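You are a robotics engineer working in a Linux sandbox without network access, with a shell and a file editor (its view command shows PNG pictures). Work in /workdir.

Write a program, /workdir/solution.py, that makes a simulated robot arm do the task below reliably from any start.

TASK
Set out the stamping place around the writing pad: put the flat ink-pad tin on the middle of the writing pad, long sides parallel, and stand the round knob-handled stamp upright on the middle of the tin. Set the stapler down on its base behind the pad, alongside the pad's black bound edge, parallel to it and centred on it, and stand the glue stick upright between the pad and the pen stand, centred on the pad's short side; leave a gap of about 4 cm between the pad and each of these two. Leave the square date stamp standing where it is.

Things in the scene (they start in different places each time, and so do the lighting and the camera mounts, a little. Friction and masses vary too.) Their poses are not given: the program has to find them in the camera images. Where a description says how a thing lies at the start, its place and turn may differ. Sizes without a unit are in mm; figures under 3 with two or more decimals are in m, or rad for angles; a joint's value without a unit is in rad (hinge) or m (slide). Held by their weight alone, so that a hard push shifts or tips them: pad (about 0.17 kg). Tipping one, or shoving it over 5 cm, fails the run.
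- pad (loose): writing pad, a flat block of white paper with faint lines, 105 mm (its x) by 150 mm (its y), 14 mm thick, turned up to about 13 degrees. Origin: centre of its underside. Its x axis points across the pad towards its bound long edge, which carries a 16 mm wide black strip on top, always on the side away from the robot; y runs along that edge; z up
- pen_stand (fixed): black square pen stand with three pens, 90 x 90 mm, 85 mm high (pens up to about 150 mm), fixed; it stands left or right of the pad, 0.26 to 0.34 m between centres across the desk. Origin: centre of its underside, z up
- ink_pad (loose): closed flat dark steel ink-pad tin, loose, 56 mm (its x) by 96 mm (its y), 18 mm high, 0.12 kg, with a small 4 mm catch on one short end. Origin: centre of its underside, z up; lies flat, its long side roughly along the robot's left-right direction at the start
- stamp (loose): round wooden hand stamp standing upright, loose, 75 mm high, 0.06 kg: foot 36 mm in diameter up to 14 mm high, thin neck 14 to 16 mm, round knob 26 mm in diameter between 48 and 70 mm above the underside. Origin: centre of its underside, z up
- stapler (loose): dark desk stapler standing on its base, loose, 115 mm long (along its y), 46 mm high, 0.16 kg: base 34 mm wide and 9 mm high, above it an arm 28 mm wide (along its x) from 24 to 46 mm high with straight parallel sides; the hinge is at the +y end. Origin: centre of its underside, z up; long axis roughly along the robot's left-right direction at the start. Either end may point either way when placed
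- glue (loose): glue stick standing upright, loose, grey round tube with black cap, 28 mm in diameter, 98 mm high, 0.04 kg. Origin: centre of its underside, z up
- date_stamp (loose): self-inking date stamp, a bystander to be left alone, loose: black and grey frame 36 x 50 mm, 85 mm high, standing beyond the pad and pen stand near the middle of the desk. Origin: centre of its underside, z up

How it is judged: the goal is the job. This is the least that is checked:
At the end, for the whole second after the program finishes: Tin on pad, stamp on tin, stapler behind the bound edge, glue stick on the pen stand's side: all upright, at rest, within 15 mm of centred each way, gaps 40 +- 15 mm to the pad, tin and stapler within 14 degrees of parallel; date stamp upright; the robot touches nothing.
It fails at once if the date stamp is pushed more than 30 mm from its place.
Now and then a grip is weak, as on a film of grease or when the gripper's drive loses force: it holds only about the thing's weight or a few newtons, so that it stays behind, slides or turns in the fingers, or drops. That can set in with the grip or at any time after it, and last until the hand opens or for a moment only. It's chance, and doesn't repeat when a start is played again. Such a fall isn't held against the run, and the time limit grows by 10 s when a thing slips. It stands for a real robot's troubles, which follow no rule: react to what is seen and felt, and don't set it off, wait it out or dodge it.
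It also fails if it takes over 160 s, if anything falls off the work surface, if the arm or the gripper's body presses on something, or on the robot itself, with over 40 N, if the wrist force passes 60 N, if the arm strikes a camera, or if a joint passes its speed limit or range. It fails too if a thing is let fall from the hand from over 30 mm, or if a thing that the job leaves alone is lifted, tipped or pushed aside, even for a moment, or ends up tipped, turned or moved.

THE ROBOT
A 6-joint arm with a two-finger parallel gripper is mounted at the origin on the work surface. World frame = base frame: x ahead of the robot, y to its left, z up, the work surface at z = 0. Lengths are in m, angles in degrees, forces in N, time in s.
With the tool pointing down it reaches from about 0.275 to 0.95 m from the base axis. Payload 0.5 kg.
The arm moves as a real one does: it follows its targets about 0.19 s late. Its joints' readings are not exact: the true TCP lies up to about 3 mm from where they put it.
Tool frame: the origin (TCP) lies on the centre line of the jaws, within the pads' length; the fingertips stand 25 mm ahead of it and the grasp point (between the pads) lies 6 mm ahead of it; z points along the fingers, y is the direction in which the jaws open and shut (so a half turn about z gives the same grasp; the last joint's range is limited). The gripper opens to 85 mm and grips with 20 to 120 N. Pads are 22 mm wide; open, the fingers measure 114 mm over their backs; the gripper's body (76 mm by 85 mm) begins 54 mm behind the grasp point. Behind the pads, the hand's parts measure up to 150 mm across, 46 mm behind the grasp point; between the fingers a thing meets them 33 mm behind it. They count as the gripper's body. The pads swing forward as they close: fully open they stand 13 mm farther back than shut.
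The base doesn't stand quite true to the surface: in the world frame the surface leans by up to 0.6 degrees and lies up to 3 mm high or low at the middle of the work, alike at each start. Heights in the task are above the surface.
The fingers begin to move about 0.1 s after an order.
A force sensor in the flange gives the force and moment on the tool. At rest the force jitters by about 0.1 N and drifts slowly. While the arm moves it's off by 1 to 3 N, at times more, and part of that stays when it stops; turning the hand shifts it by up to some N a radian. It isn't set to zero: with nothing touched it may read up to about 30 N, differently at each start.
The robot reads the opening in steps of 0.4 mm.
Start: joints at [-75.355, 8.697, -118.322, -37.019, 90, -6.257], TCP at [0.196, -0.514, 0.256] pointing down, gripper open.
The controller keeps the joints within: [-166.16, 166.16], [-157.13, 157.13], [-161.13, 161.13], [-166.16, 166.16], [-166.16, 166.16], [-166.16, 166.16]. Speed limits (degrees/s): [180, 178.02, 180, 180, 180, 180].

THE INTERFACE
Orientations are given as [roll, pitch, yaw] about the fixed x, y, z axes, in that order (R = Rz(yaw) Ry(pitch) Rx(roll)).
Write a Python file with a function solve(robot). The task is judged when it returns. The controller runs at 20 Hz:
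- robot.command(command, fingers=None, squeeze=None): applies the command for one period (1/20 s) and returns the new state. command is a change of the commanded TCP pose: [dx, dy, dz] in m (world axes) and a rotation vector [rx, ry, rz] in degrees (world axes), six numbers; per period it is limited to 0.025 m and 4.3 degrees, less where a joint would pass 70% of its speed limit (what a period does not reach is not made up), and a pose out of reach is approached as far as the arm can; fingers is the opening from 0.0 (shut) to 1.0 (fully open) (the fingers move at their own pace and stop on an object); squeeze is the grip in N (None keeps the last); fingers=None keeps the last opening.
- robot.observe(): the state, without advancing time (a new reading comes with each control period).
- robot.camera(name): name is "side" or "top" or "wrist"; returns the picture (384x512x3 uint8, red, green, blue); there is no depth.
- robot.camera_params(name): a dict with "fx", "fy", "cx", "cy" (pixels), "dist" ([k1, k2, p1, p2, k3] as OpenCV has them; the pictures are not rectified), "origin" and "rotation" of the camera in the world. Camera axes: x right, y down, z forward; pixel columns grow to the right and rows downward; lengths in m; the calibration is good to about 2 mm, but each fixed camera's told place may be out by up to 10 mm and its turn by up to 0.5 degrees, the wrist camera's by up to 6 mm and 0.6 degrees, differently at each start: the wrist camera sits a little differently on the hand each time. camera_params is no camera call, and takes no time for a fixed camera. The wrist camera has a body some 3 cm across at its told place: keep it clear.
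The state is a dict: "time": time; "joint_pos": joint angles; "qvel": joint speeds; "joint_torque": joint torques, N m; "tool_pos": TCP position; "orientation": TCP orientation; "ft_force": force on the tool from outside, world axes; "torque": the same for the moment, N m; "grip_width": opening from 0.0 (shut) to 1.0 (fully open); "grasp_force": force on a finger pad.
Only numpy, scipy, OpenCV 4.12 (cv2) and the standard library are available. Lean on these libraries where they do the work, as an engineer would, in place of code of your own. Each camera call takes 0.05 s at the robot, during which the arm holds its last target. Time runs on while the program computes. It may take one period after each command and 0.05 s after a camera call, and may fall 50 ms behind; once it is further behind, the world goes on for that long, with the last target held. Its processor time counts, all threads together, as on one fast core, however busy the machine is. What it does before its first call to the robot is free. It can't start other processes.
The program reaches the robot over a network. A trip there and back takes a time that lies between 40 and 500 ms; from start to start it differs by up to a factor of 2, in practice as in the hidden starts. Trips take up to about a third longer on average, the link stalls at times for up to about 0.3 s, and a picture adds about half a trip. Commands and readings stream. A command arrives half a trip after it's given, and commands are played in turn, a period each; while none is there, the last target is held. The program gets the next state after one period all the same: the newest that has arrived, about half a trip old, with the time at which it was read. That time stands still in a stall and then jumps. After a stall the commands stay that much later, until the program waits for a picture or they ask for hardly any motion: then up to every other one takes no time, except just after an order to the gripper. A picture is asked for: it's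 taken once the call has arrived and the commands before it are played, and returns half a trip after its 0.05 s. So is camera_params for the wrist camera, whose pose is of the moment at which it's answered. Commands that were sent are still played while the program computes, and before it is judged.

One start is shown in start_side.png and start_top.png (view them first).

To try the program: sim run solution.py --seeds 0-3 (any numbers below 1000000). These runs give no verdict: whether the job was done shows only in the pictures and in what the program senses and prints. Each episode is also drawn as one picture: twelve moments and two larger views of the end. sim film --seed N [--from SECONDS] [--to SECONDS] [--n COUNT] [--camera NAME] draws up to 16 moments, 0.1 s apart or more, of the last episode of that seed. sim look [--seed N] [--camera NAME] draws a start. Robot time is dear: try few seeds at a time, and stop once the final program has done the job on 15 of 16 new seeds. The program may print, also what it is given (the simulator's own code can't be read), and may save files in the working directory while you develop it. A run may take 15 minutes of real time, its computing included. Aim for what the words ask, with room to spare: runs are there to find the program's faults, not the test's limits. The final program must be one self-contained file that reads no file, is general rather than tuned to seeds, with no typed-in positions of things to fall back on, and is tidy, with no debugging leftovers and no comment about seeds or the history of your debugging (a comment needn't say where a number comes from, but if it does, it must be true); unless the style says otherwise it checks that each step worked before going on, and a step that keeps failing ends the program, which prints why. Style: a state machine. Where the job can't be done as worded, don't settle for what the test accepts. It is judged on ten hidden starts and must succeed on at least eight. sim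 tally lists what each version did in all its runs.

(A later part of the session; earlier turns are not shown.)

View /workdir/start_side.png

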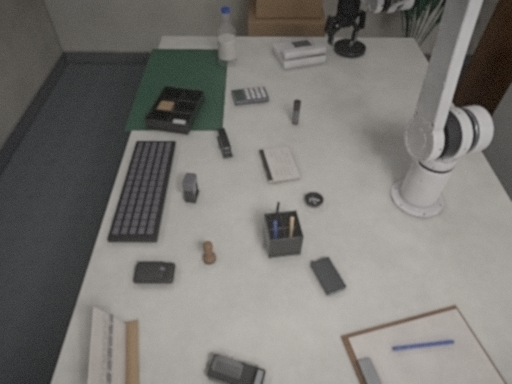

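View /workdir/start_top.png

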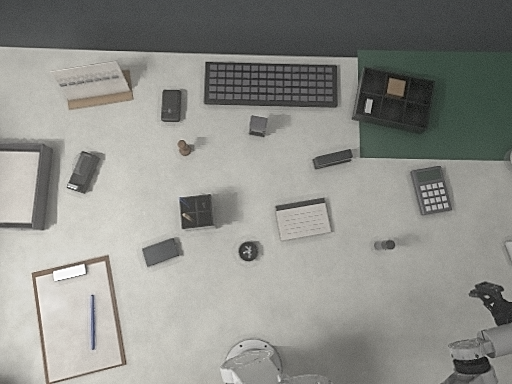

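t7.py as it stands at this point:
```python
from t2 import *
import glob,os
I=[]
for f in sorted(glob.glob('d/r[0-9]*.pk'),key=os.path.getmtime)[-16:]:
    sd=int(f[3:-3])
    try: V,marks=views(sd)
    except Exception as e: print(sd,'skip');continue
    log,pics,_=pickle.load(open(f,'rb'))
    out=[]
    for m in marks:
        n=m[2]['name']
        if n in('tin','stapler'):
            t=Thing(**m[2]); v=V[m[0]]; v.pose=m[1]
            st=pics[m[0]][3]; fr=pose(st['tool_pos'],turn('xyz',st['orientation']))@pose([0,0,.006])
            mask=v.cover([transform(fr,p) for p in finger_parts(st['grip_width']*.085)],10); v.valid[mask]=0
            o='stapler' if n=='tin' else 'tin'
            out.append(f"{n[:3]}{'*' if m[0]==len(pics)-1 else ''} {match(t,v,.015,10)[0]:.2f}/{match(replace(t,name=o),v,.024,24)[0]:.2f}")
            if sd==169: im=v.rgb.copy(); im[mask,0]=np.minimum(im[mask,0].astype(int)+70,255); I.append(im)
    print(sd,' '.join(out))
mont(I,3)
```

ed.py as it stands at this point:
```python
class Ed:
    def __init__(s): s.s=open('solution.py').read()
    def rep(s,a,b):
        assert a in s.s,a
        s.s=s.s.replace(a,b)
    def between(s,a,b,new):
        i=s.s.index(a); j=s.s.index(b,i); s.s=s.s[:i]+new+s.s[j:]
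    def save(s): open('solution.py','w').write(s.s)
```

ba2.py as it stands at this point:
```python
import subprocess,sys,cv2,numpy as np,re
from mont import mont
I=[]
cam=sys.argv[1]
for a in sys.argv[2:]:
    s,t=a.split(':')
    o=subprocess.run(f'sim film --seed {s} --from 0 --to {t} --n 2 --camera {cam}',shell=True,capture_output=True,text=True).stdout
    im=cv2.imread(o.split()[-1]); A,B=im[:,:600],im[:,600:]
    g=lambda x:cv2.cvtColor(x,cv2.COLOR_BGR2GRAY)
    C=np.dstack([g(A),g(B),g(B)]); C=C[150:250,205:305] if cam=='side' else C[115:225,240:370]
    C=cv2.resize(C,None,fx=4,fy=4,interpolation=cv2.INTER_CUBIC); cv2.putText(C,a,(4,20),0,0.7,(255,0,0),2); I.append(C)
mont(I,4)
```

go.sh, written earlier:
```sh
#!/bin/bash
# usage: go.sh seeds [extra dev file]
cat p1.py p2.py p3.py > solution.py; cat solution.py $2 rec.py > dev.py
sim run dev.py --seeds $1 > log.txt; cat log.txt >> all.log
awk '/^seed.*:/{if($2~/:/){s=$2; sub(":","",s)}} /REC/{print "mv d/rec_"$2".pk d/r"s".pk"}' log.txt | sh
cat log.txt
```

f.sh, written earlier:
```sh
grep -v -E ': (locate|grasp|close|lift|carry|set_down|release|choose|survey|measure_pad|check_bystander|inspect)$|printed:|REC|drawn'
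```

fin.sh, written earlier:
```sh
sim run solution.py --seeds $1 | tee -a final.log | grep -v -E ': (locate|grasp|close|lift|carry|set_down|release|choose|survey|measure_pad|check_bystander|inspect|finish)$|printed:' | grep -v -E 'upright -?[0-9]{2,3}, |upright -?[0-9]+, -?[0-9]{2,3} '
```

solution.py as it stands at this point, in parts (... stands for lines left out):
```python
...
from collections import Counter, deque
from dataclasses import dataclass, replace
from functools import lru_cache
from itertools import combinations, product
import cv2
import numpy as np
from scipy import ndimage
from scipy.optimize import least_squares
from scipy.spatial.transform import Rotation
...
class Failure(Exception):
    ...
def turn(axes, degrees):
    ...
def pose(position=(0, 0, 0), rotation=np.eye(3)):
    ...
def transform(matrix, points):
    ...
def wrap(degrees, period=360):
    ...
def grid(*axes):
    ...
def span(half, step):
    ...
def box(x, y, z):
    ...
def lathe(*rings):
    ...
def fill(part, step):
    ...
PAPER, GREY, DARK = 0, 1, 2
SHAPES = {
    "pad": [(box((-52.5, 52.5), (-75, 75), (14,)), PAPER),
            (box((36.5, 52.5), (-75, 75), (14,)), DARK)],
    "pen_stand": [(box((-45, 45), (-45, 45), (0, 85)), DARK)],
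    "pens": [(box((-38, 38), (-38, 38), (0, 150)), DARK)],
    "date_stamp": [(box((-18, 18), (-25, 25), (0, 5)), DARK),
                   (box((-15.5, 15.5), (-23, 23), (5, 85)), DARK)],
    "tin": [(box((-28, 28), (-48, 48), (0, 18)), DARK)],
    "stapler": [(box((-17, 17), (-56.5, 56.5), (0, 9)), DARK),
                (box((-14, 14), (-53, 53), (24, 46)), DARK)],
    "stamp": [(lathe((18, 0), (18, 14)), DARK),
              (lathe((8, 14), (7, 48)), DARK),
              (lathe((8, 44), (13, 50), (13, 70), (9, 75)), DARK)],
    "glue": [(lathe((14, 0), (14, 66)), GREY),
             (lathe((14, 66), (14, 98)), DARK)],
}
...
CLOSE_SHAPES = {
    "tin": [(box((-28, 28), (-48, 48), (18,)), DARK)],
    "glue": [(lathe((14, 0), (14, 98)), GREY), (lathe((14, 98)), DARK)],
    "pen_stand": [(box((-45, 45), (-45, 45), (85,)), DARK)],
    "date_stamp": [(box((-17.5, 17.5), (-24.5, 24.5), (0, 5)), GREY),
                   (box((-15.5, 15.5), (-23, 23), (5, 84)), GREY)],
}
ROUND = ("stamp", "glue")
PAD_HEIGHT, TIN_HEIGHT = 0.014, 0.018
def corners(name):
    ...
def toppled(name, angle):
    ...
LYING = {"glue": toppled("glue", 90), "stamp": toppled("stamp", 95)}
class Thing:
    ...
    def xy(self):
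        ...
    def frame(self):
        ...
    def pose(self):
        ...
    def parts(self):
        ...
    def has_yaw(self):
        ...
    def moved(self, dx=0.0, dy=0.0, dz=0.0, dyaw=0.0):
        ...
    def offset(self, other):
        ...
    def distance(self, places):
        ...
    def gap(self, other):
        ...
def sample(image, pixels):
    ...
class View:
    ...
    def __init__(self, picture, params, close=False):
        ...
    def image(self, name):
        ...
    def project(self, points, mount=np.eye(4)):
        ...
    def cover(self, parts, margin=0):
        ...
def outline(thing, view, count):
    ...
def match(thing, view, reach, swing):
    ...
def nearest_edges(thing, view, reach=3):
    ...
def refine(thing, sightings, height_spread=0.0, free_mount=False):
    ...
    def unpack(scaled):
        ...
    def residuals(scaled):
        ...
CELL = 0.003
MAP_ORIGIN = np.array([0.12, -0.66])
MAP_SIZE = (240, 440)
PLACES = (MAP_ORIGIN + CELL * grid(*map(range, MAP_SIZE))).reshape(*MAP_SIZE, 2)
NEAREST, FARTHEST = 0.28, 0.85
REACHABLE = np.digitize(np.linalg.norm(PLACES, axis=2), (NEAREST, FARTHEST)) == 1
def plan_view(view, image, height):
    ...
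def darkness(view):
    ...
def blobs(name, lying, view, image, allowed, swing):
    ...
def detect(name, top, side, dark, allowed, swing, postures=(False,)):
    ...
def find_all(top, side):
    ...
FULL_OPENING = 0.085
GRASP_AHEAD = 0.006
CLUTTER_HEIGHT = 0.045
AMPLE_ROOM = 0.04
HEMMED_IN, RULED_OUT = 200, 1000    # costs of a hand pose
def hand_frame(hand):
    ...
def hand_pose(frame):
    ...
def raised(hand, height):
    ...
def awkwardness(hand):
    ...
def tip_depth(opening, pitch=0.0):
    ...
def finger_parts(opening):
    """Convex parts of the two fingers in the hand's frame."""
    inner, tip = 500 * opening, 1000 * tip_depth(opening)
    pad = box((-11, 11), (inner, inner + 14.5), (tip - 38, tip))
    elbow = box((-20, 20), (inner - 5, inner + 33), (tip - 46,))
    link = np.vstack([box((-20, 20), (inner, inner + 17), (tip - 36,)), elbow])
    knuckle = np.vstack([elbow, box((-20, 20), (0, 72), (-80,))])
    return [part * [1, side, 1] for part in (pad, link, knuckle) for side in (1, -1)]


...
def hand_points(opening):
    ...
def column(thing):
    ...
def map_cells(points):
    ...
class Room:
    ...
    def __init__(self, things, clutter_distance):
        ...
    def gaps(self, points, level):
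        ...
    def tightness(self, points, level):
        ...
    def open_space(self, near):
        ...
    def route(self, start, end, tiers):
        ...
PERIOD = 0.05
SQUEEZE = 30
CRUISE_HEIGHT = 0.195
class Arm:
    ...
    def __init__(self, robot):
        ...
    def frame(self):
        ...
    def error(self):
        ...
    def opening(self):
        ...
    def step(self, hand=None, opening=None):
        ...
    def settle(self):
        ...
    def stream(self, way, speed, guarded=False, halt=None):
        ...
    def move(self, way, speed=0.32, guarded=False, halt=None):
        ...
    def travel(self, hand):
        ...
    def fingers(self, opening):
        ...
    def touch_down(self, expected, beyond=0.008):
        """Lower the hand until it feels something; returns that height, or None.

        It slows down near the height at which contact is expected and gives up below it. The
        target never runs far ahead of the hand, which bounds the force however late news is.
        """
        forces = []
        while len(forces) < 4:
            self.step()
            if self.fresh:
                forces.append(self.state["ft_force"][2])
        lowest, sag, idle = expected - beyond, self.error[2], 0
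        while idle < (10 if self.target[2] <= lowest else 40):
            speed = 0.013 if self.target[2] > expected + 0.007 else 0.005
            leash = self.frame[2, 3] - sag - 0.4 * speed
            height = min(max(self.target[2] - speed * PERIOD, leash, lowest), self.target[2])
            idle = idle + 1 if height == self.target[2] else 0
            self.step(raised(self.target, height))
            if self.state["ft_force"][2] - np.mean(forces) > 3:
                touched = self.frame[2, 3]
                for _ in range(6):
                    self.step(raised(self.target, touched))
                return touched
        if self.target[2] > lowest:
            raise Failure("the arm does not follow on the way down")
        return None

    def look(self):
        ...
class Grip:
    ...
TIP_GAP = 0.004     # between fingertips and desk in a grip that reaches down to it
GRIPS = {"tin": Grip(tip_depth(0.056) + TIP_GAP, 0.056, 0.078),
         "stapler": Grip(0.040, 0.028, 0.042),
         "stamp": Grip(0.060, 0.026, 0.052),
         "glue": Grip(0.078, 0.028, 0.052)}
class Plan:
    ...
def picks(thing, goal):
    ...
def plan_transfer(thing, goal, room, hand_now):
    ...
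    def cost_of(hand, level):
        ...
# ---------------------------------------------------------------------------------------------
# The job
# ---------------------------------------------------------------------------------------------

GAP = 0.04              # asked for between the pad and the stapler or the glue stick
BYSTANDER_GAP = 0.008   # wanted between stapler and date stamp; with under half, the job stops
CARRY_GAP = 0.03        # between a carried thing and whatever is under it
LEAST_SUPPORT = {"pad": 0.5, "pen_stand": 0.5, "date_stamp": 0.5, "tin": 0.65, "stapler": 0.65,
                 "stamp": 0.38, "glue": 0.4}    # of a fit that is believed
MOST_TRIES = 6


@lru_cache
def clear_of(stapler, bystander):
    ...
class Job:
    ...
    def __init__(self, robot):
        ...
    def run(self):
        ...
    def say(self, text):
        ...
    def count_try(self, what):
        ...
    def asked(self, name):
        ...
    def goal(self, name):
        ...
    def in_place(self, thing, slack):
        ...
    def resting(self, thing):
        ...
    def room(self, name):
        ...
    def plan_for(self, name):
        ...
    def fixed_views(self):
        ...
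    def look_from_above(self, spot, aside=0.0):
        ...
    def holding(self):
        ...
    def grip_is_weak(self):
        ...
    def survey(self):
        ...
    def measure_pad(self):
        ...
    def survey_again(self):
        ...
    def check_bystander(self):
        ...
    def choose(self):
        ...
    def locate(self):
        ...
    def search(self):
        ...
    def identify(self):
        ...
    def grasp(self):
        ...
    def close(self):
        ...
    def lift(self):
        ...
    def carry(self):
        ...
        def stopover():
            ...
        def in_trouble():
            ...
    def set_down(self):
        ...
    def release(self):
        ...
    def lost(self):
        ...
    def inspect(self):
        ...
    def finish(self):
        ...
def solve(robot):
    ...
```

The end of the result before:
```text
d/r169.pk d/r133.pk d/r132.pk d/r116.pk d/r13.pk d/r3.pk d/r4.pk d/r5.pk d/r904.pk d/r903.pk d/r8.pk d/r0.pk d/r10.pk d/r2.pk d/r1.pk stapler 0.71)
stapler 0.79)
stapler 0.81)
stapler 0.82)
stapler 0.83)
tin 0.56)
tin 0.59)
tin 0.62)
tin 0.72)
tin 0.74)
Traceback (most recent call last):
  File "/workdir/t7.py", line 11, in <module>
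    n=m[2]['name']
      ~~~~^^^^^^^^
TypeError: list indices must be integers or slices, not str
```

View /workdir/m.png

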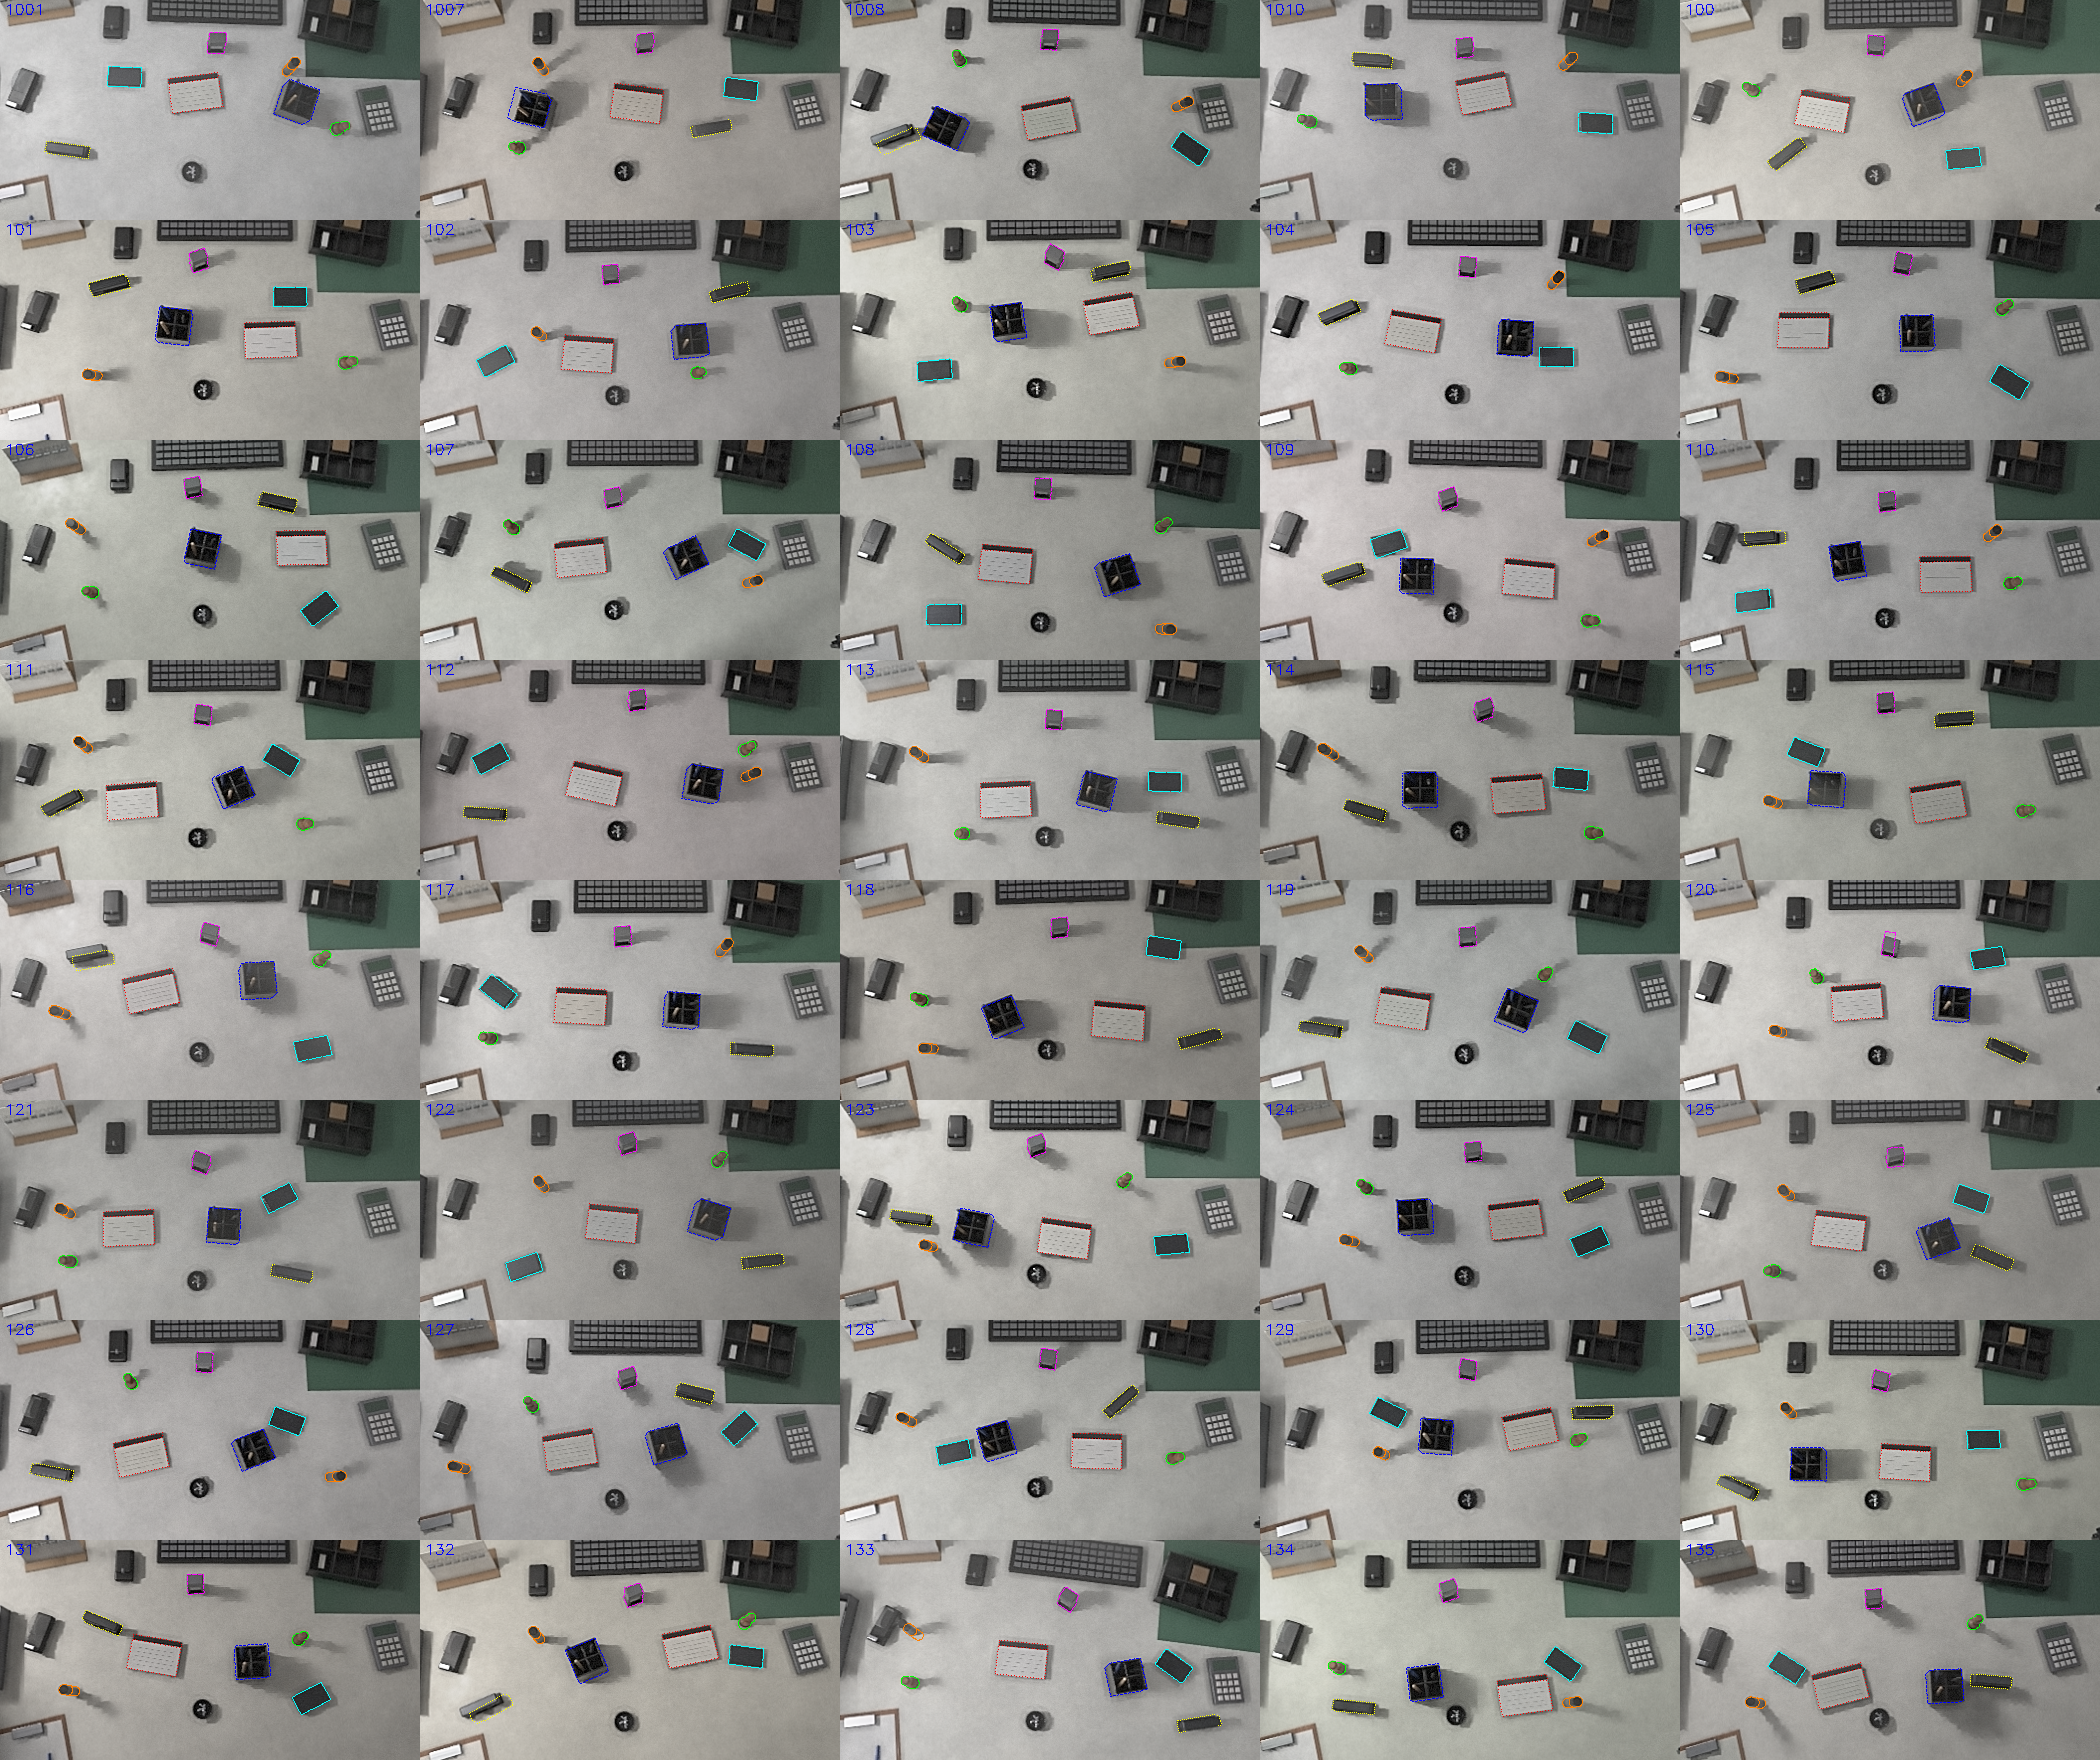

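```bash
cd /workdir && sed -i 's/\[-16:\]/[-12:]/; s/    out=\[\]/    out=[]\n    if not isinstance(marks[0][2],dict): continue/' t7.py && python3 t7.py
```

View /workdir/m.png

```text
0 tin 0.79/0.40 tin 0.79/0.40 tin 0.80/0.29 sta 0.88/0.41 sta 0.80/0.44 tin* 0.76/0.46 sta* 0.87/0.49
8 tin 0.89/0.42 tin 0.88/0.53 sta 0.92/0.42 sta 0.94/0.42 sta 0.93/0.42 tin* 0.81/0.57 sta* 0.93/0.40
903 
904 
5 tin 0.75/0.36 tin 0.79/0.36
4 tin 0.73/0.42 tin 0.76/0.39
3 
13 
116 tin 0.80/0.22 tin 0.75/0.39 sta 0.89/0.48 sta 0.90/0.48 sta 0.86/0.43 tin* 0.67/0.42 sta* 0.86/0.47
132 sta 0.90/0.45 sta 0.87/0.42 sta 0.89/0.38 tin 0.83/0.40 tin 0.82/0.39 tin* 0.76/0.48 sta* 0.89/0.39
133 tin 0.79/0.35 tin 0.83/0.40 sta 0.92/0.42 sta 0.91/0.42 sta 0.90/0.42 tin* 0.77/0.48 sta* 0.88/0.39
169 tin 0.83/0.40 tin 0.81/0.43 sta 0.76/0.43 sta 0.83/0.40 tin* 0.77/0.53 sta* 0.79/0.39
```

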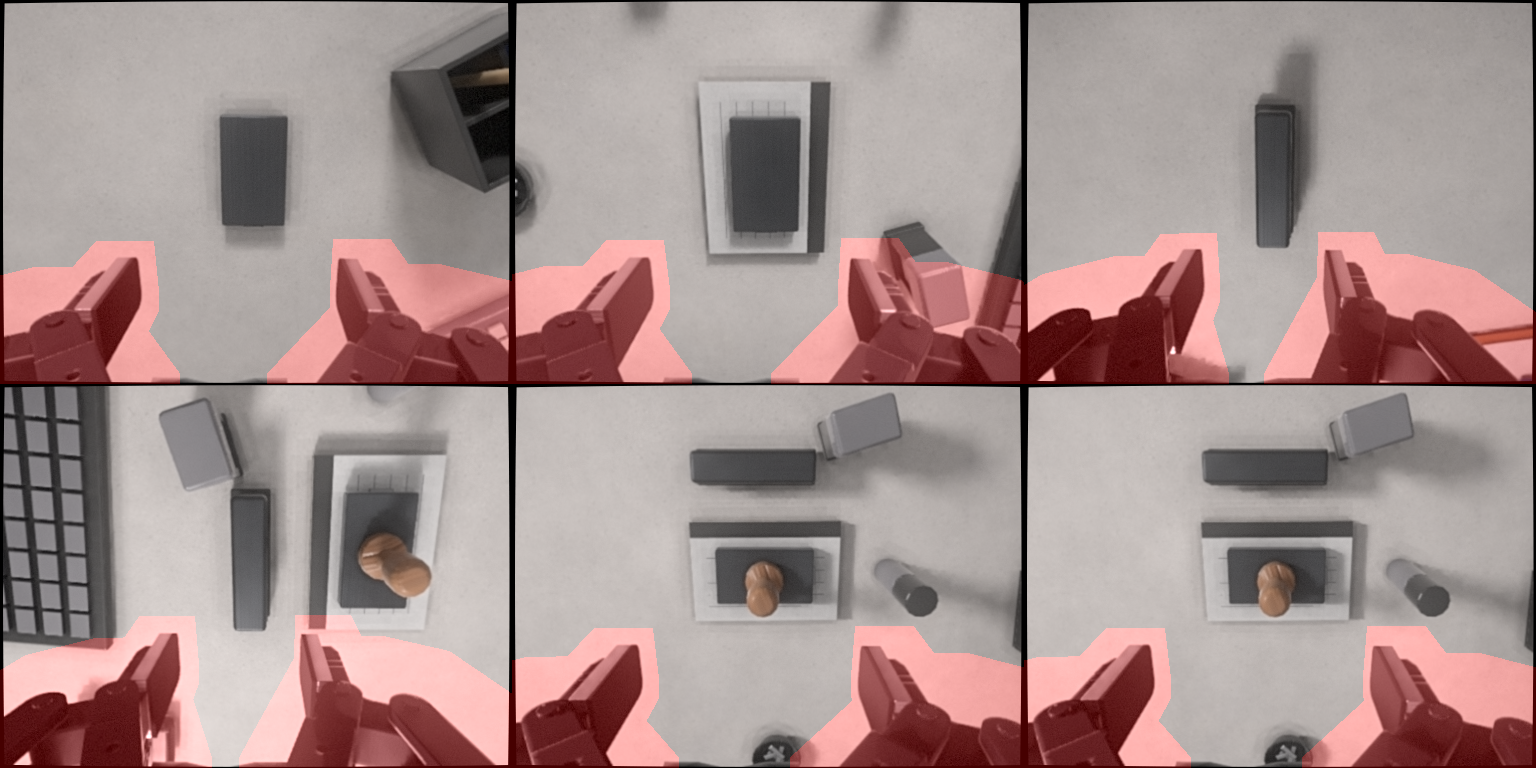

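```bash
cd /workdir && python3 - <<'E'
from ed import Ed
e=Ed()
e.rep('"tin": 0.65, "stapler": 0.65,','"tin": 0.63, "stapler": 0.6,')
e.rep("(inner - 5, inner + 33)","(inner, inner + 33)")
e.rep("box((-20, 20), (0, 72), (-80,))","box((-20, 20), (10, 72), (-80,))")
e.rep("box((-20, 20), (inner, inner + 17), (tip - 36,))","box((-14, 14), (inner, inner + 17), (tip - 36,))")
e.save()
E
./go.sh 1007,1008,1010 | sh f.sh; sim tally | tail -1
```

```text
seed 1007: ran (100.66 s, 2.12 s of it while the program computed)
  peaks (forces smoothed over 0.04 s; joint_speed as a share of its limit): {'wrist_N': 13.1, 'joint_speed': 0.46}
      19.8 s  glue: upright 93, 158 mm from its goal (support 0.77)
      33.9 s  glue: upright 1, -0 mm from its goal (support 0.81)
      36.5 s  tin: upright 43, -318 mm from its goal (support 0.78)
      55.0 s  tin: upright 1, -1 mm from its goal (support 0.83)
      57.5 s  stamp: upright -133, 355 mm from its goal (support 0.88)
      73.5 s  stamp: upright 0, 0 mm from its goal (support 0.87)
      75.3 s  stapler: upright -185, -206 mm from its goal (support 0.87)
      96.6 s  stapler: upright 0, 1 mm from its goal (support 0.85)
      99.0 s  pad: finish
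      99.0 s  pad: everything is in place
seed 1008: ran (100.27 s, 2.2 s of it while the program computed)
  peaks (forces smoothed over 0.04 s; joint_speed as a share of its limit): {'wrist_N': 18.02, 'joint_speed': 0.51}
      17.7 s  glue: upright 76, -519 mm from its goal (support 0.76)
      34.4 s  glue: upright 1, -0 mm from its goal (support 0.80)
      37.3 s  tin: upright -80, -427 mm from its goal (support 0.81)
      56.6 s  tin: upright 1, -0 mm from its goal (support 0.85)
      59.1 s  stamp: upright 177, 276 mm from its goal (support 0.76)
      75.0 s  stamp: upright 0, 0 mm from its goal (support 0.79)
      77.7 s  stapler: upright -169, 430 mm from its goal (support 0.91)
      95.9 s  stapler: upright 1, -0 mm from its goal (support 0.90)
      98.5 s  pad: finish
      98.5 s  pad: everything is in place
seed 1010: ran (102.6 s, 2.65 s of it while the program computed)
  peaks (forces smoothed over 0.04 s; joint_speed as a share of its limit): {'wrist_N': 11.65, 'joint_speed': 0.38}
      16.4 s  date_stamp: NOT AS WORDED: it is in the stapler's way; the stapler will have a gap of 30 mm, be 2 mm off centre and 3 degrees off parallel
      19.1 s  tin: upright -84, -333 mm from its goal (support 0.84)
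      37.4 s  tin: upright 1, -0 mm from its goal (support 0.82)
      40.8 s  stamp: upright -96, 512 mm from its goal (support 0.88)
      57.5 s  stamp: upright 0, 1 mm from its goal (support 0.91)
      59.4 s  glue: upright 119, -371 mm from its goal (support 0.71)
      74.5 s  glue: upright -0, -0 mm from its goal (support 0.76)
      76.5 s  stapler: upright -5, 317 mm from its goal (support 0.90)
      98.5 s  stapler: upright -1, 1 mm from its goal (support 0.86)
     100.9 s  pad: finish
     100.9 s  pad: everything is in place
3 run
The program as it stands hasn't run.
```

```bash
cd /workdir && sim tally | tail -3; grep -E 'stapler: (grasp|close|carry|set_down|release)' log.txt; sim film --seed 1007 --from 77 --to 97 --n 12 --camera wrist;  cp $(ls -t pics/part_*_1007.png | head -1) a.png; python3 ba2.py side 1007:94.3 1007:100.5 1010:96.2 1010:102.5
```

View /workdir/a.png

View /workdir/m.png

```text
version 16, solution.py: 16 runs, on seeds 1000-1015; peak wrist force 30 N, highest fall 0 mm, largest shift of a thing to be left alone 4 mm
version 17, dev.py: 3 runs, on seeds 1007-1008,1010; peak wrist force 18 N, highest fall 0 mm, largest shift of a thing to be left alone 0 mm
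The program as it stands hasn't run.
      75.3 s  stapler: grasp
      79.8 s  stapler: close
      81.5 s  stapler: carry
      85.2 s  stapler: set_down
      92.5 s  stapler: release
      77.7 s  stapler: grasp
      80.8 s  stapler: close
      82.7 s  stapler: carry
      87.5 s  stapler: set_down
      93.3 s  stapler: release
      76.5 s  stapler: grasp
      80.8 s  stapler: close
      82.5 s  stapler: carry
      87.4 s  stapler: set_down
      94.3 s  stapler: release
picture: /workdir/pics/part_42_1007.png
```

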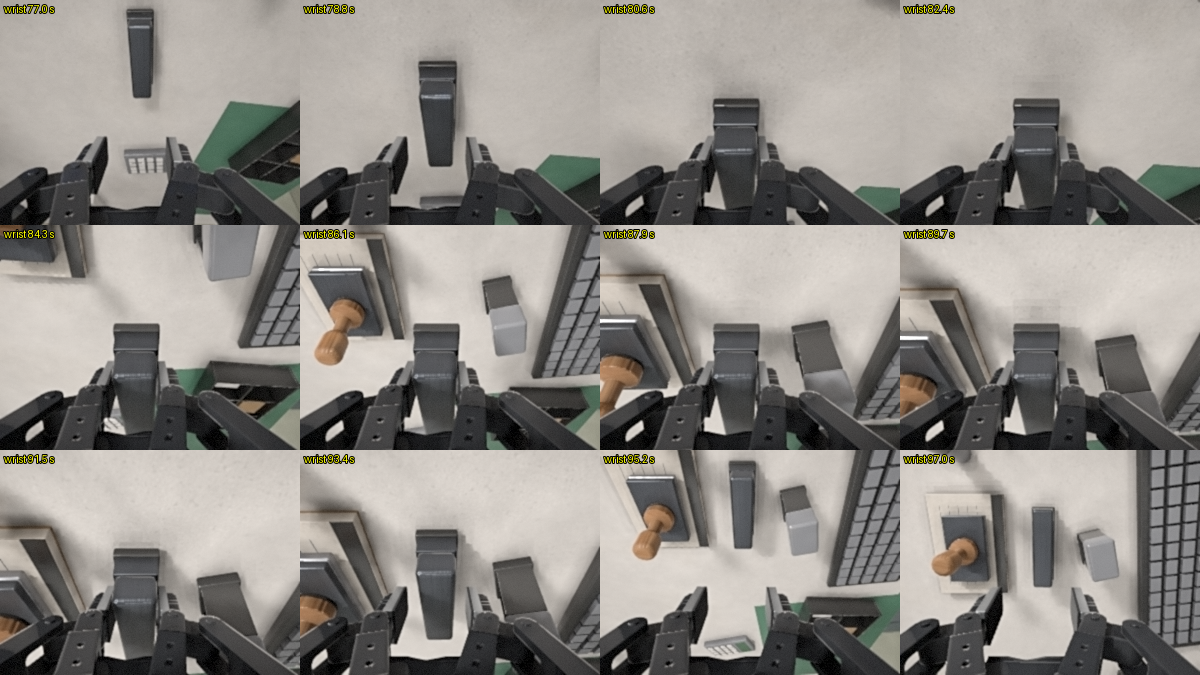

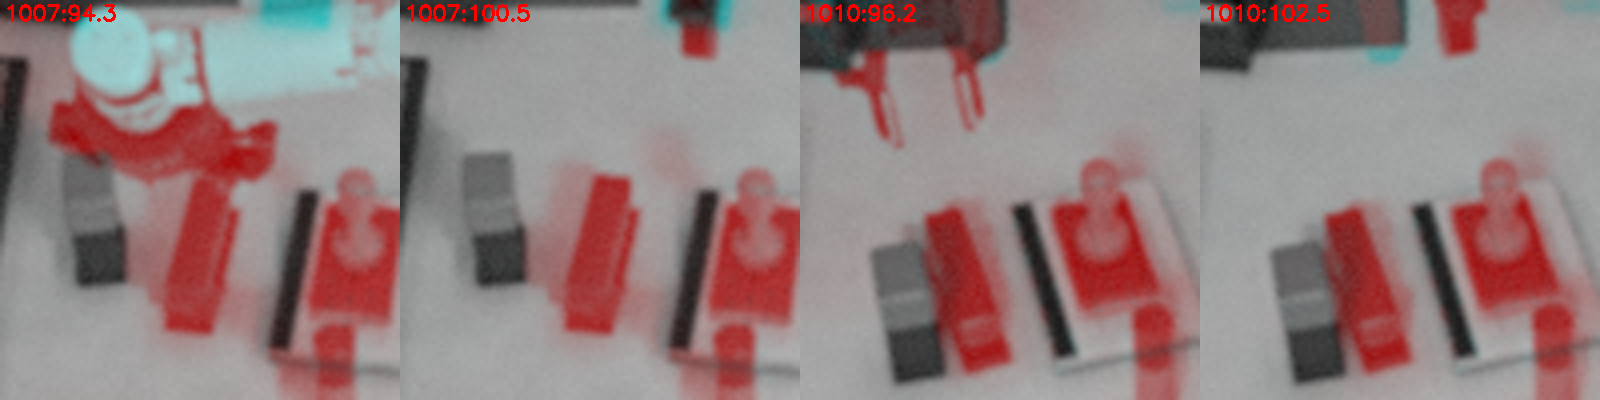

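```bash
cd /workdir && awk 'length>100{print FILENAME": "FNR}' solution.py; grep -n -i -E 'seed|debug|todo|pickle|open\(' solution.py; python3 -m pyflakes solution.py 2>&1 | head; diff v16.py solution.py | grep '^>' | head -120; sh fin.sh 2000-2007; sim tally solution.py | tail -2
```

```text
> from itertools import combinations, product
>     """Candidates for a thing as (score, thing), the best first.
> 
>     `dark` shows what is not yet accounted for.
>     """
>     return sorted(ranked, key=lambda entry: -entry[0])
>     """Candidates for every thing at the start, and the darkness left over: the clutter.
> 
>     The stapler and the tin look alike from afar, so the best pair of the two is chosen.
>     """
>     for names, swing in ((["pad"], 20), (["stamp"], 0), (["pen_stand"], 40),
>                          (["stapler", "tin"], 50), (["date_stamp"], 90), (["glue"], 0)):
>         if names == ["pen_stand"]:
>         elif names == ["date_stamp"]:
>         rankings = [detect(name, top, side, dark, allowed, swing) for name in names]
>         choices = [choice for choice in product(*rankings)
>                    if all(a.distance(b.xy) > 0.015 for (_, a), (_, b) in combinations(choice, 2))]
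>         if not choices:
>             raise Failure(f"no {' or '.join(names)} is seen on the desk")
>         best = max(choices, key=lambda choice: sum(score for score, _ in choice))
>         for (_, thing), ranking in zip(best, rankings):
>             found[thing.name] = [thing] + [other for _, other in ranking if other != thing]
>             dark[top.cover(thing.parts, 2)] = 0
>     elbow = box((-20, 20), (inner, inner + 33), (tip - 46,))
>     link = np.vstack([box((-14, 14), (inner, inner + 17), (tip - 36,)), elbow])
>     knuckle = np.vstack([elbow, box((-20, 20), (10, 72), (-80,))])
>                      + [fill(part, 0.006) for part in finger_parts(opening)])
>         self.touch_costs = np.array([0] + [RULED_OUT if thing.name == "date_stamp" else HEMMED_IN
>                                            for thing in things])
>         """The least distance of the points from each obstacle; endless if it is below a level."""
>                          if height > level + 0.005 else np.inf
>                          for distance, height in self.columns])
>         close = 0.1 * np.maximum(1 - gaps / 0.015, 0) ** 2 + (gaps < 0.003)
>         return near.sum() + self.touch_costs @ close
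>          "stapler": Grip(0.040, 0.028, 0.042),
>     its top, so that a quarter turn about the jaws' axis rights it. The stapler may be taken
>     near an end with the hand leaning outwards, which leaves room for a tall thing beside it.
>     holds = [(0, 0), (0.02, 0)] + [(0.035, 0), (0.038, 30)] * (thing.name == "stapler")
>     return [(600 * off + lean / 3, np.r_[transform(thing.frame, [0, end * off, grip.height]),
>                                          wrap(thing.yaw + 90 * facing), end * facing * lean])
>             for off, lean in holds for end in (1, -1) for facing in (1, -1)]
> LEAST_SUPPORT = {"pad": 0.5, "pen_stand": 0.5, "date_stamp": 0.5, "tin": 0.63, "stapler": 0.6,
>         """Measure the date stamp closely if the stapler or the hand is to come near it."""
>         if asked.gap(bystander) > 1.5 * AMPLE_ROOM:
>         elif asked.gap(bystander) < AMPLE_ROOM:
>         for other in GRIPS:
>             doubted = self.candidates[other] and self.tries[name, "search"] > 1
>             if other != name and name != "stamp" and not doubted:
>                 dark[top.cover(self.things[other].parts, 2)] = 0
>         ranking = detect(name, top, side, dark, REACHABLE, 180, postures)
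>         self.candidates[name] = [thing for _, thing in ranking]
>             raise Failure(f"{self.name}: its place is taken, or the hand has no room to get there")
>             lean = abs(np.sin(np.radians(self.plan.pick[4])))
>             tiers = [(radius, depth + CARRY_GAP), (0.055, 0.035), (0.09, -0.03),
>                      (0.11 + 0.14 * lean, -0.09 + 0.11 * lean)]
seed 2000: ran (96.16 s, 2.03 s of it while the program computed)
  peaks (forces smoothed over 0.04 s; joint_speed as a share of its limit): {'wrist_N': 12.48, 'joint_speed': 0.37}
      30.4 s  glue: upright 1, -0 mm from its goal (support 0.53)
      40.0 s  tin: weak grip (15 N); taking hold again
      55.6 s  tin: upright 1, -1 mm from its goal (support 0.75)
      70.7 s  stamp: upright -0, -2 mm from its goal (support 0.78)
      92.1 s  stapler: upright 1, -0 mm from its goal (support 0.74)
      94.6 s  pad: everything is in place
seed 2001: ran (94.46 s, 2.39 s of it while the program computed)
  peaks (forces smoothed over 0.04 s; joint_speed as a share of its limit): {'wrist_N': 20.1, 'joint_speed': 0.38}
      31.2 s  glue: upright -1, 0 mm from its goal (support 0.79)
      48.7 s  stapler: upright 2, -1 mm from its goal (support 0.91)
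      71.3 s  tin: upright 1, 1 mm from its goal (support 0.81)
      90.6 s  stamp: upright 1, -1 mm from its goal (support 0.82)
      92.9 s  pad: everything is in place
seed 2002: ran (94.72 s, 2.37 s of it while the program computed)
  peaks (forces smoothed over 0.04 s; joint_speed as a share of its limit): {'wrist_N': 17.6, 'joint_speed': 0.38}
      36.9 s  tin: upright 1, -0 mm from its goal (support 0.87)
      52.3 s  stamp: upright 0, -1 mm from its goal (support 0.92)
      71.5 s  glue: upright 1, -1 mm from its goal (support 0.80)
      90.7 s  stapler: upright 2, -0 mm from its goal (support 0.92)
      93.2 s  pad: everything is in place
seed 2003: ran (97.17 s, 1.43 s of it while the program computed)
  peaks (forces smoothed over 0.04 s; joint_speed as a share of its limit): {'wrist_N': 12.1, 'joint_speed': 0.37}
      32.5 s  glue: upright 2, -0 mm from its goal (support 0.73)
      53.2 s  tin: upright 2, -1 mm from its goal (support 0.78)
      70.6 s  stamp: upright 1, 1 mm from its goal (support 0.90)
      93.2 s  stapler: upright 1, 0 mm from its goal (support 0.81)
      95.7 s  pad: everything is in place
seed 2004: ran (103.07 s, 1.93 s of it while the program computed)
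  peaks (forces smoothed over 0.04 s; joint_speed as a share of its limit): {'wrist_N': 13.94, 'joint_speed': 0.37}
      35.1 s  glue: upright 0, 1 mm from its goal (support 0.73)
      55.0 s  tin: upright 1, -1 mm from its goal (support 0.83)
      61.6 s  stamp: weak grip (2 N); taking hold again
      75.3 s  stamp: upright -1, -0 mm from its goal (support 0.88)
      98.8 s  stapler: upright 1, 0 mm from its goal (support 0.86)
     101.4 s  pad: everything is in place
seed 2005: ran (89.98 s, 1.98 s of it while the program computed)
  peaks (forces smoothed over 0.04 s; joint_speed as a share of its limit): {'wrist_N': 11.35, 'joint_speed': 0.38}
      33.8 s  tin: upright 1, -0 mm from its goal (support 0.86)
      50.9 s  stamp: upright 1, 1 mm from its goal (support 0.90)
      68.3 s  glue: upright 1, -0 mm from its goal (support 0.78)
      86.1 s  stapler: upright -0, -0 mm from its goal (support 0.85)
      88.5 s  pad: everything is in place
seed 2006: ran (126.2 s, 1.96 s of it while the program computed)
  peaks (forces smoothed over 0.04 s; joint_speed as a share of its limit): {'wrist_N': 15.44, 'joint_speed': 0.38}
      24.6 s  glue: the grip has weakened; setting it down on the way
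      51.0 s  glue: upright 1, -0 mm from its goal (support 0.77)
      74.3 s  tin: upright 1, 1 mm from its goal (support 0.80)
      79.6 s  stamp: weak grip (4 N); taking hold again
      90.9 s  stamp: upright 1, -1 mm from its goal (support 0.83)
     107.5 s  stapler: upright -1, -7 mm from its goal (support 0.78)
     122.2 s  stapler: upright -0, 0 mm from its goal (support 0.76)
     124.6 s  pad: everything is in place
seed 2007: ran (65.71 s, 1.93 s of it while the program computed)
  peaks (forces smoothed over 0.04 s; joint_speed as a share of its limit): {'wrist_N': 14.12, 'joint_speed': 0.37}
      33.3 s  glue: upright 2, -1 mm from its goal (support 0.65)
      54.4 s  tin: upright 2, 0 mm from its goal (support 0.84)
      61.3 s  stamp: the grip does not hold (0% of it has moved in the picture, 8 N)
    Stopped: the arm does not follow on the way down
seed 2000 drawn, picture: /workdir/pics/film_85_2000.png
seed 2001 drawn, picture: /workdir/pics/film_85_2001.png
seed 2002 drawn, picture: /workdir/pics/film_85_2002.png
seed 2003 drawn, picture: /workdir/pics/film_85_2003.png
seed 2004 drawn, picture: /workdir/pics/film_85_2004.png
seed 2005 drawn, picture: /workdir/pics/film_85_2005.png
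seed 2006 drawn, picture: /workdir/pics/film_85_2006.png
seed 2007 drawn, picture: /workdir/pics/film_85_2007.png
8 run
version 17, dev.py: 3 runs, on seeds 1007-1008,1010; peak wrist force 18 N, highest fall 0 mm, largest shift of a thing to be left alone 0 mm
version 18, solution.py as it stands: 8 runs, on seeds 2000-2007; peak wrist force 20 N, highest fall 2 mm, largest shift of a thing to be left alone 0 mm
```

```bash
cd /workdir && awk '/^seed 2007: /,/drawn/' final.log | tail -12; awk '/^seed 2006: /,/^seed 2007/' final.log | tail -28; sim film --seed 2007 --from 59.5 --to 64.5 --n 12 --camera wrist;  cp $(ls -t pics/part_*_2007.png | head -1) a.png; cat seg.py; cat inj3.py
```

View /workdir/a.png

```text
      51.8 s  tin: release
      54.4 s  tin: locate
      54.4 s  tin: upright 2, 0 mm from its goal (support 0.84)
      54.4 s  tin: choose
      57.3 s  stamp: locate
      57.3 s  stamp: upright 109, 485 mm from its goal (support 0.82)
      57.3 s  stamp: grasp
      60.2 s  stamp: close
      61.1 s  stamp: lift
      61.3 s  stamp: the grip does not hold (0% of it has moved in the picture, 8 N)
    Stopped: the arm does not follow on the way down
seed 2000 drawn, picture: /workdir/pics/film_85_2000.png
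      88.6 s  stamp: release
      90.9 s  stamp: locate
      90.9 s  stamp: upright 1, -1 mm from its goal (support 0.83)
      90.9 s  stamp: choose
      92.9 s  stapler: locate
      92.9 s  stapler: upright -352, 153 mm from its goal (support 0.90)
      92.9 s  stapler: grasp
      95.9 s  stapler: close
      96.6 s  stapler: lift
      97.6 s  stapler: carry
     101.5 s  stapler: set_down
     105.2 s  stapler: release
     107.5 s  stapler: locate
     107.5 s  stapler: upright -1, -7 mm from its goal (support 0.78)
     107.5 s  stapler: grasp
     110.1 s  stapler: close
     110.8 s  stapler: lift
     112.0 s  stapler: carry
     114.2 s  stapler: set_down
     119.7 s  stapler: release
     122.2 s  stapler: locate
     122.2 s  stapler: upright -0, 0 mm from its goal (support 0.76)
     122.2 s  stapler: choose
     122.2 s  stapler: inspect
     124.6 s  pad: choose
     124.6 s  pad: finish
     124.6 s  pad: everything is in place
seed 2007: ran (65.71 s, 1.93 s of it while the program computed)
picture: /workdir/pics/part_47_2007.png
import pickle,numpy as np,sys
np.set_printoptions(precision=4,suppress=True,linewidth=200)
log,pics,m=pickle.load(open(f'd/r{sys.argv[1]}.pk','rb'))
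for c,f,s in log[::int(sys.argv[4]) if len(sys.argv)>4 else 1]:
  if float(sys.argv[2])<=s['time']<=float(sys.argv[3]): print(round(s['time'],2),round(c[2]*1000,2),f,s['tool_pos'],s['ft_force'].round(1),s['torque'].round(2),round(s['grip_width']*85,1),round(s['grasp_force']))

# dev-only: knock the glue over, then lay it against the pad
_stage = [0]
_lift = Job.lift
def lift(self):
    if _stage[0]: return _lift(self)
    _stage[0] = 1; a = self.arm
    a.fingers(0.04); a.move([a.target + [0, 0, 0.008, 0, 0]], 0.1)
    room = self.room(self.name); j = hand_frame(a.target)[:3, 1]
    d = max((j, -j), key=lambda d: room.gaps(np.array([(a.target[:3] + k * d) * [1, 1, 0] for k in (0.05, 0.1, 0.15)]), 0).min())
    a.fingers(0.08); a.move([a.target + np.r_[0.07 * d, 0, 0]], 0.25); print("KNOCKED", d)
    return self.lost
Job.lift = lift
_pf = Job.plan_for
def plan_for(self, name):
    p = _pf(self, name); t = self.things[name]; pad = self.things["pad"]
    if t.lying and _stage[0] == 1:
        _stage[0] = 2
        p = plan_transfer(t, Thing(name, *transform(pad.frame, [-0.0525 - 0.05, -0.03 * np.sign(-pad.y), 0]), pad.yaw + 90, True), self.room(name), self.arm.target)
    if t.lying: print("PLAN", round(p.cost), p.pick, p.place, p.result.lying)
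    return p
Job.plan_for = plan_for
_rel = Job.release
def release(self):
    if _stage[0] == 2:
        _stage[0] = 3; a = self.arm; a.fingers(0.032)
        a.move([a.target + [0, 0, 0.014, 0, 0]], 0.05); a.move([a.target + np.r_[self.things["pad"].frame[:2, 0] * 0.037, 0, 0, 0]], 0.03)
        return self.lost
    return _rel(self)
Job.release = release
_init = Job.__init__
def init(self, r): _init(self, r); self.placed |= {"stapler", "tin", "stamp"}
Job.__init__ = init
Job.inspect = lambda self: None
```

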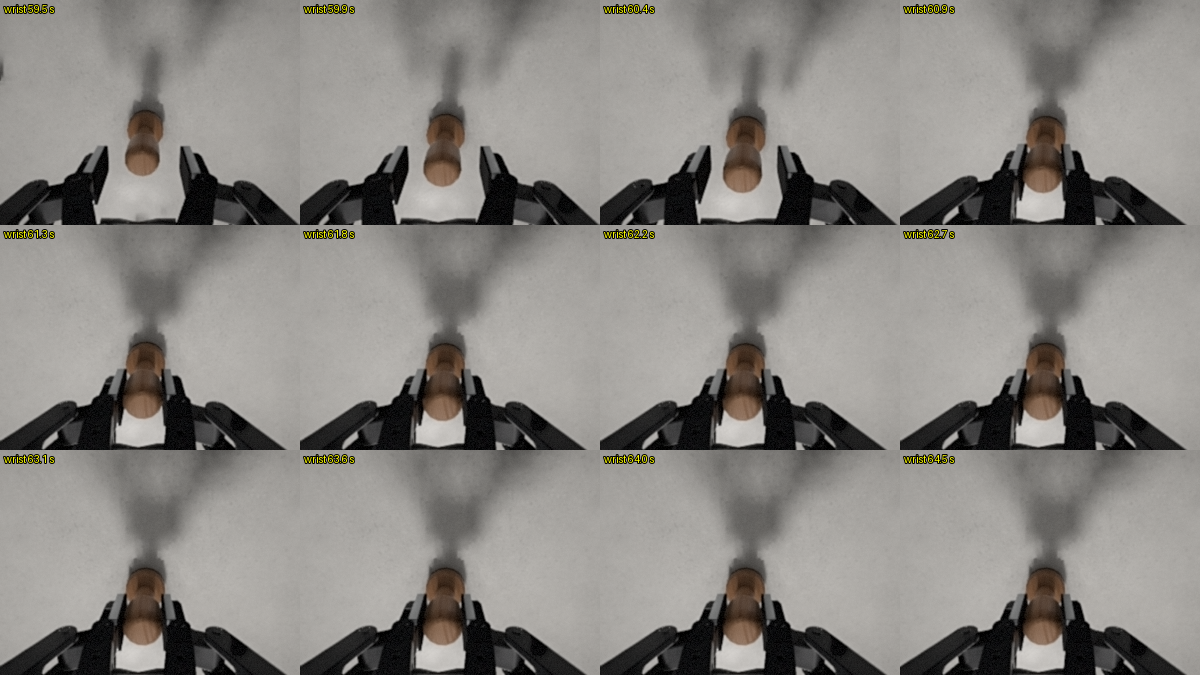

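```bash
cd /workdir && cp solution.py v18.py && python3 - <<'E'
from ed import Ed
e=Ed()
e.rep('''        target never runs far ahead of the hand, which bounds the force however late news is.
''','''        target never runs far ahead of the hand, which bounds the force however late news is;
        if the hand stalls with nothing felt, the target may lead by a little more.
''')
e.rep('''        lowest, sag, idle = expected - beyond, self.error[2], 0
        while idle < (10 if self.target[2] <= lowest else 40):
''','''        lowest, sag, idle, stalls = expected - beyond, self.error[2], 0, 0
        while self.target[2] > lowest or idle < 10:
            if idle > 20:
                idle, stalls = 0, stalls + 1
                if stalls > 4:
                    raise Failure("the arm does not follow on the way down")
''')
e.rep("sag - 0.4 * speed\n","sag - 0.4 * speed - 0.001 * stalls\n")
e.rep('''        if self.target[2] > lowest:
            raise Failure("the arm does not follow on the way down")
        return None''','''        return None''')
e.save()
E
cat > inj4.py <<'E'

# dev-only: pretend that the grip force reads low a few periods into each thing's first lift
_lift = Job.lift; _weak = Job.grip_is_weak; _left = {"stamp": [1, 2], "glue": [1], "tin": [3], "stapler": []}; _n = [None]
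def lift(self):
    _n[0] = _left[self.name].pop(0) if _left[self.name] else None
    try: return _lift(self)
    finally: _n[0] = None
def weak(self):
    if _n[0] is None: return _weak(self)
    _n[0] -= 1
    return _n[0] <= 0
Job.lift = lift; Job.grip_is_weak = weak
E
./go.sh 2007 inj4.py | grep -v -E ': (locate|choose|grasp|close)$'
```

```text
seed 2007: ran (127.25 s, 2.42 s of it while the program computed)
  peaks (forces smoothed over 0.04 s; joint_speed as a share of its limit): {'wrist_N': 25.63, 'joint_speed': 0.39}
  printed:
       0.0 s  pad: survey
       0.0 s  pad: measure_pad
      14.3 s  pad: check_bystander
      17.0 s  glue: upright -39, 377 mm from its goal (support 0.83)
      20.4 s  glue: lift
      20.5 s  glue: the grip does not hold (0% of it has moved in the picture, 31 N)
      21.4 s  glue: release
      23.7 s  glue: upright -38, 377 mm from its goal (support 0.82)
      27.3 s  glue: lift
      28.4 s  glue: carry
      32.9 s  glue: set_down
      37.9 s  glue: release
      40.2 s  glue: upright 2, 0 mm from its goal (support 0.63)
      43.5 s  tin: upright -27, -208 mm from its goal (support 0.82)
      50.5 s  tin: lift
      50.8 s  tin: the grip does not hold (0% of it has moved in the picture, 33 N)
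      52.3 s  tin: release
      54.9 s  tin: upright -26, -208 mm from its goal (support 0.86)
      62.1 s  tin: lift
      63.1 s  tin: carry
      65.9 s  tin: set_down
      70.4 s  tin: release
      73.1 s  tin: upright 2, 1 mm from its goal (support 0.83)
      76.0 s  stamp: upright 109, 485 mm from its goal (support 0.81)
      79.5 s  stamp: lift
      79.6 s  stamp: the grip does not hold (0% of it has moved in the picture, 29 N)
      80.6 s  stamp: release
      83.0 s  stamp: upright 110, 485 mm from its goal (support 0.81)
      86.8 s  stamp: lift
      87.0 s  stamp: the grip does not hold (0% of it has moved in the picture, 29 N)
      88.2 s  stamp: release
      90.6 s  stamp: upright 110, 485 mm from its goal (support 0.82)
      94.2 s  stamp: lift
      95.2 s  stamp: carry
      99.7 s  stamp: set_down
     104.4 s  stamp: release
     106.7 s  stamp: upright 2, 0 mm from its goal (support 0.85)
     108.6 s  stapler: upright 15, -184 mm from its goal (support 0.92)
     112.0 s  stapler: lift
     113.0 s  stapler: carry
     115.6 s  stapler: set_down
     120.7 s  stapler: release
     123.2 s  stapler: upright 2, 0 mm from its goal (support 0.93)
     123.2 s  stapler: inspect
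     125.6 s  pad: finish
     125.6 s  pad: everything is in place
    REC 3419957
seed 2007 drawn, picture: /workdir/pics/film_86_2007.png
1 run
```

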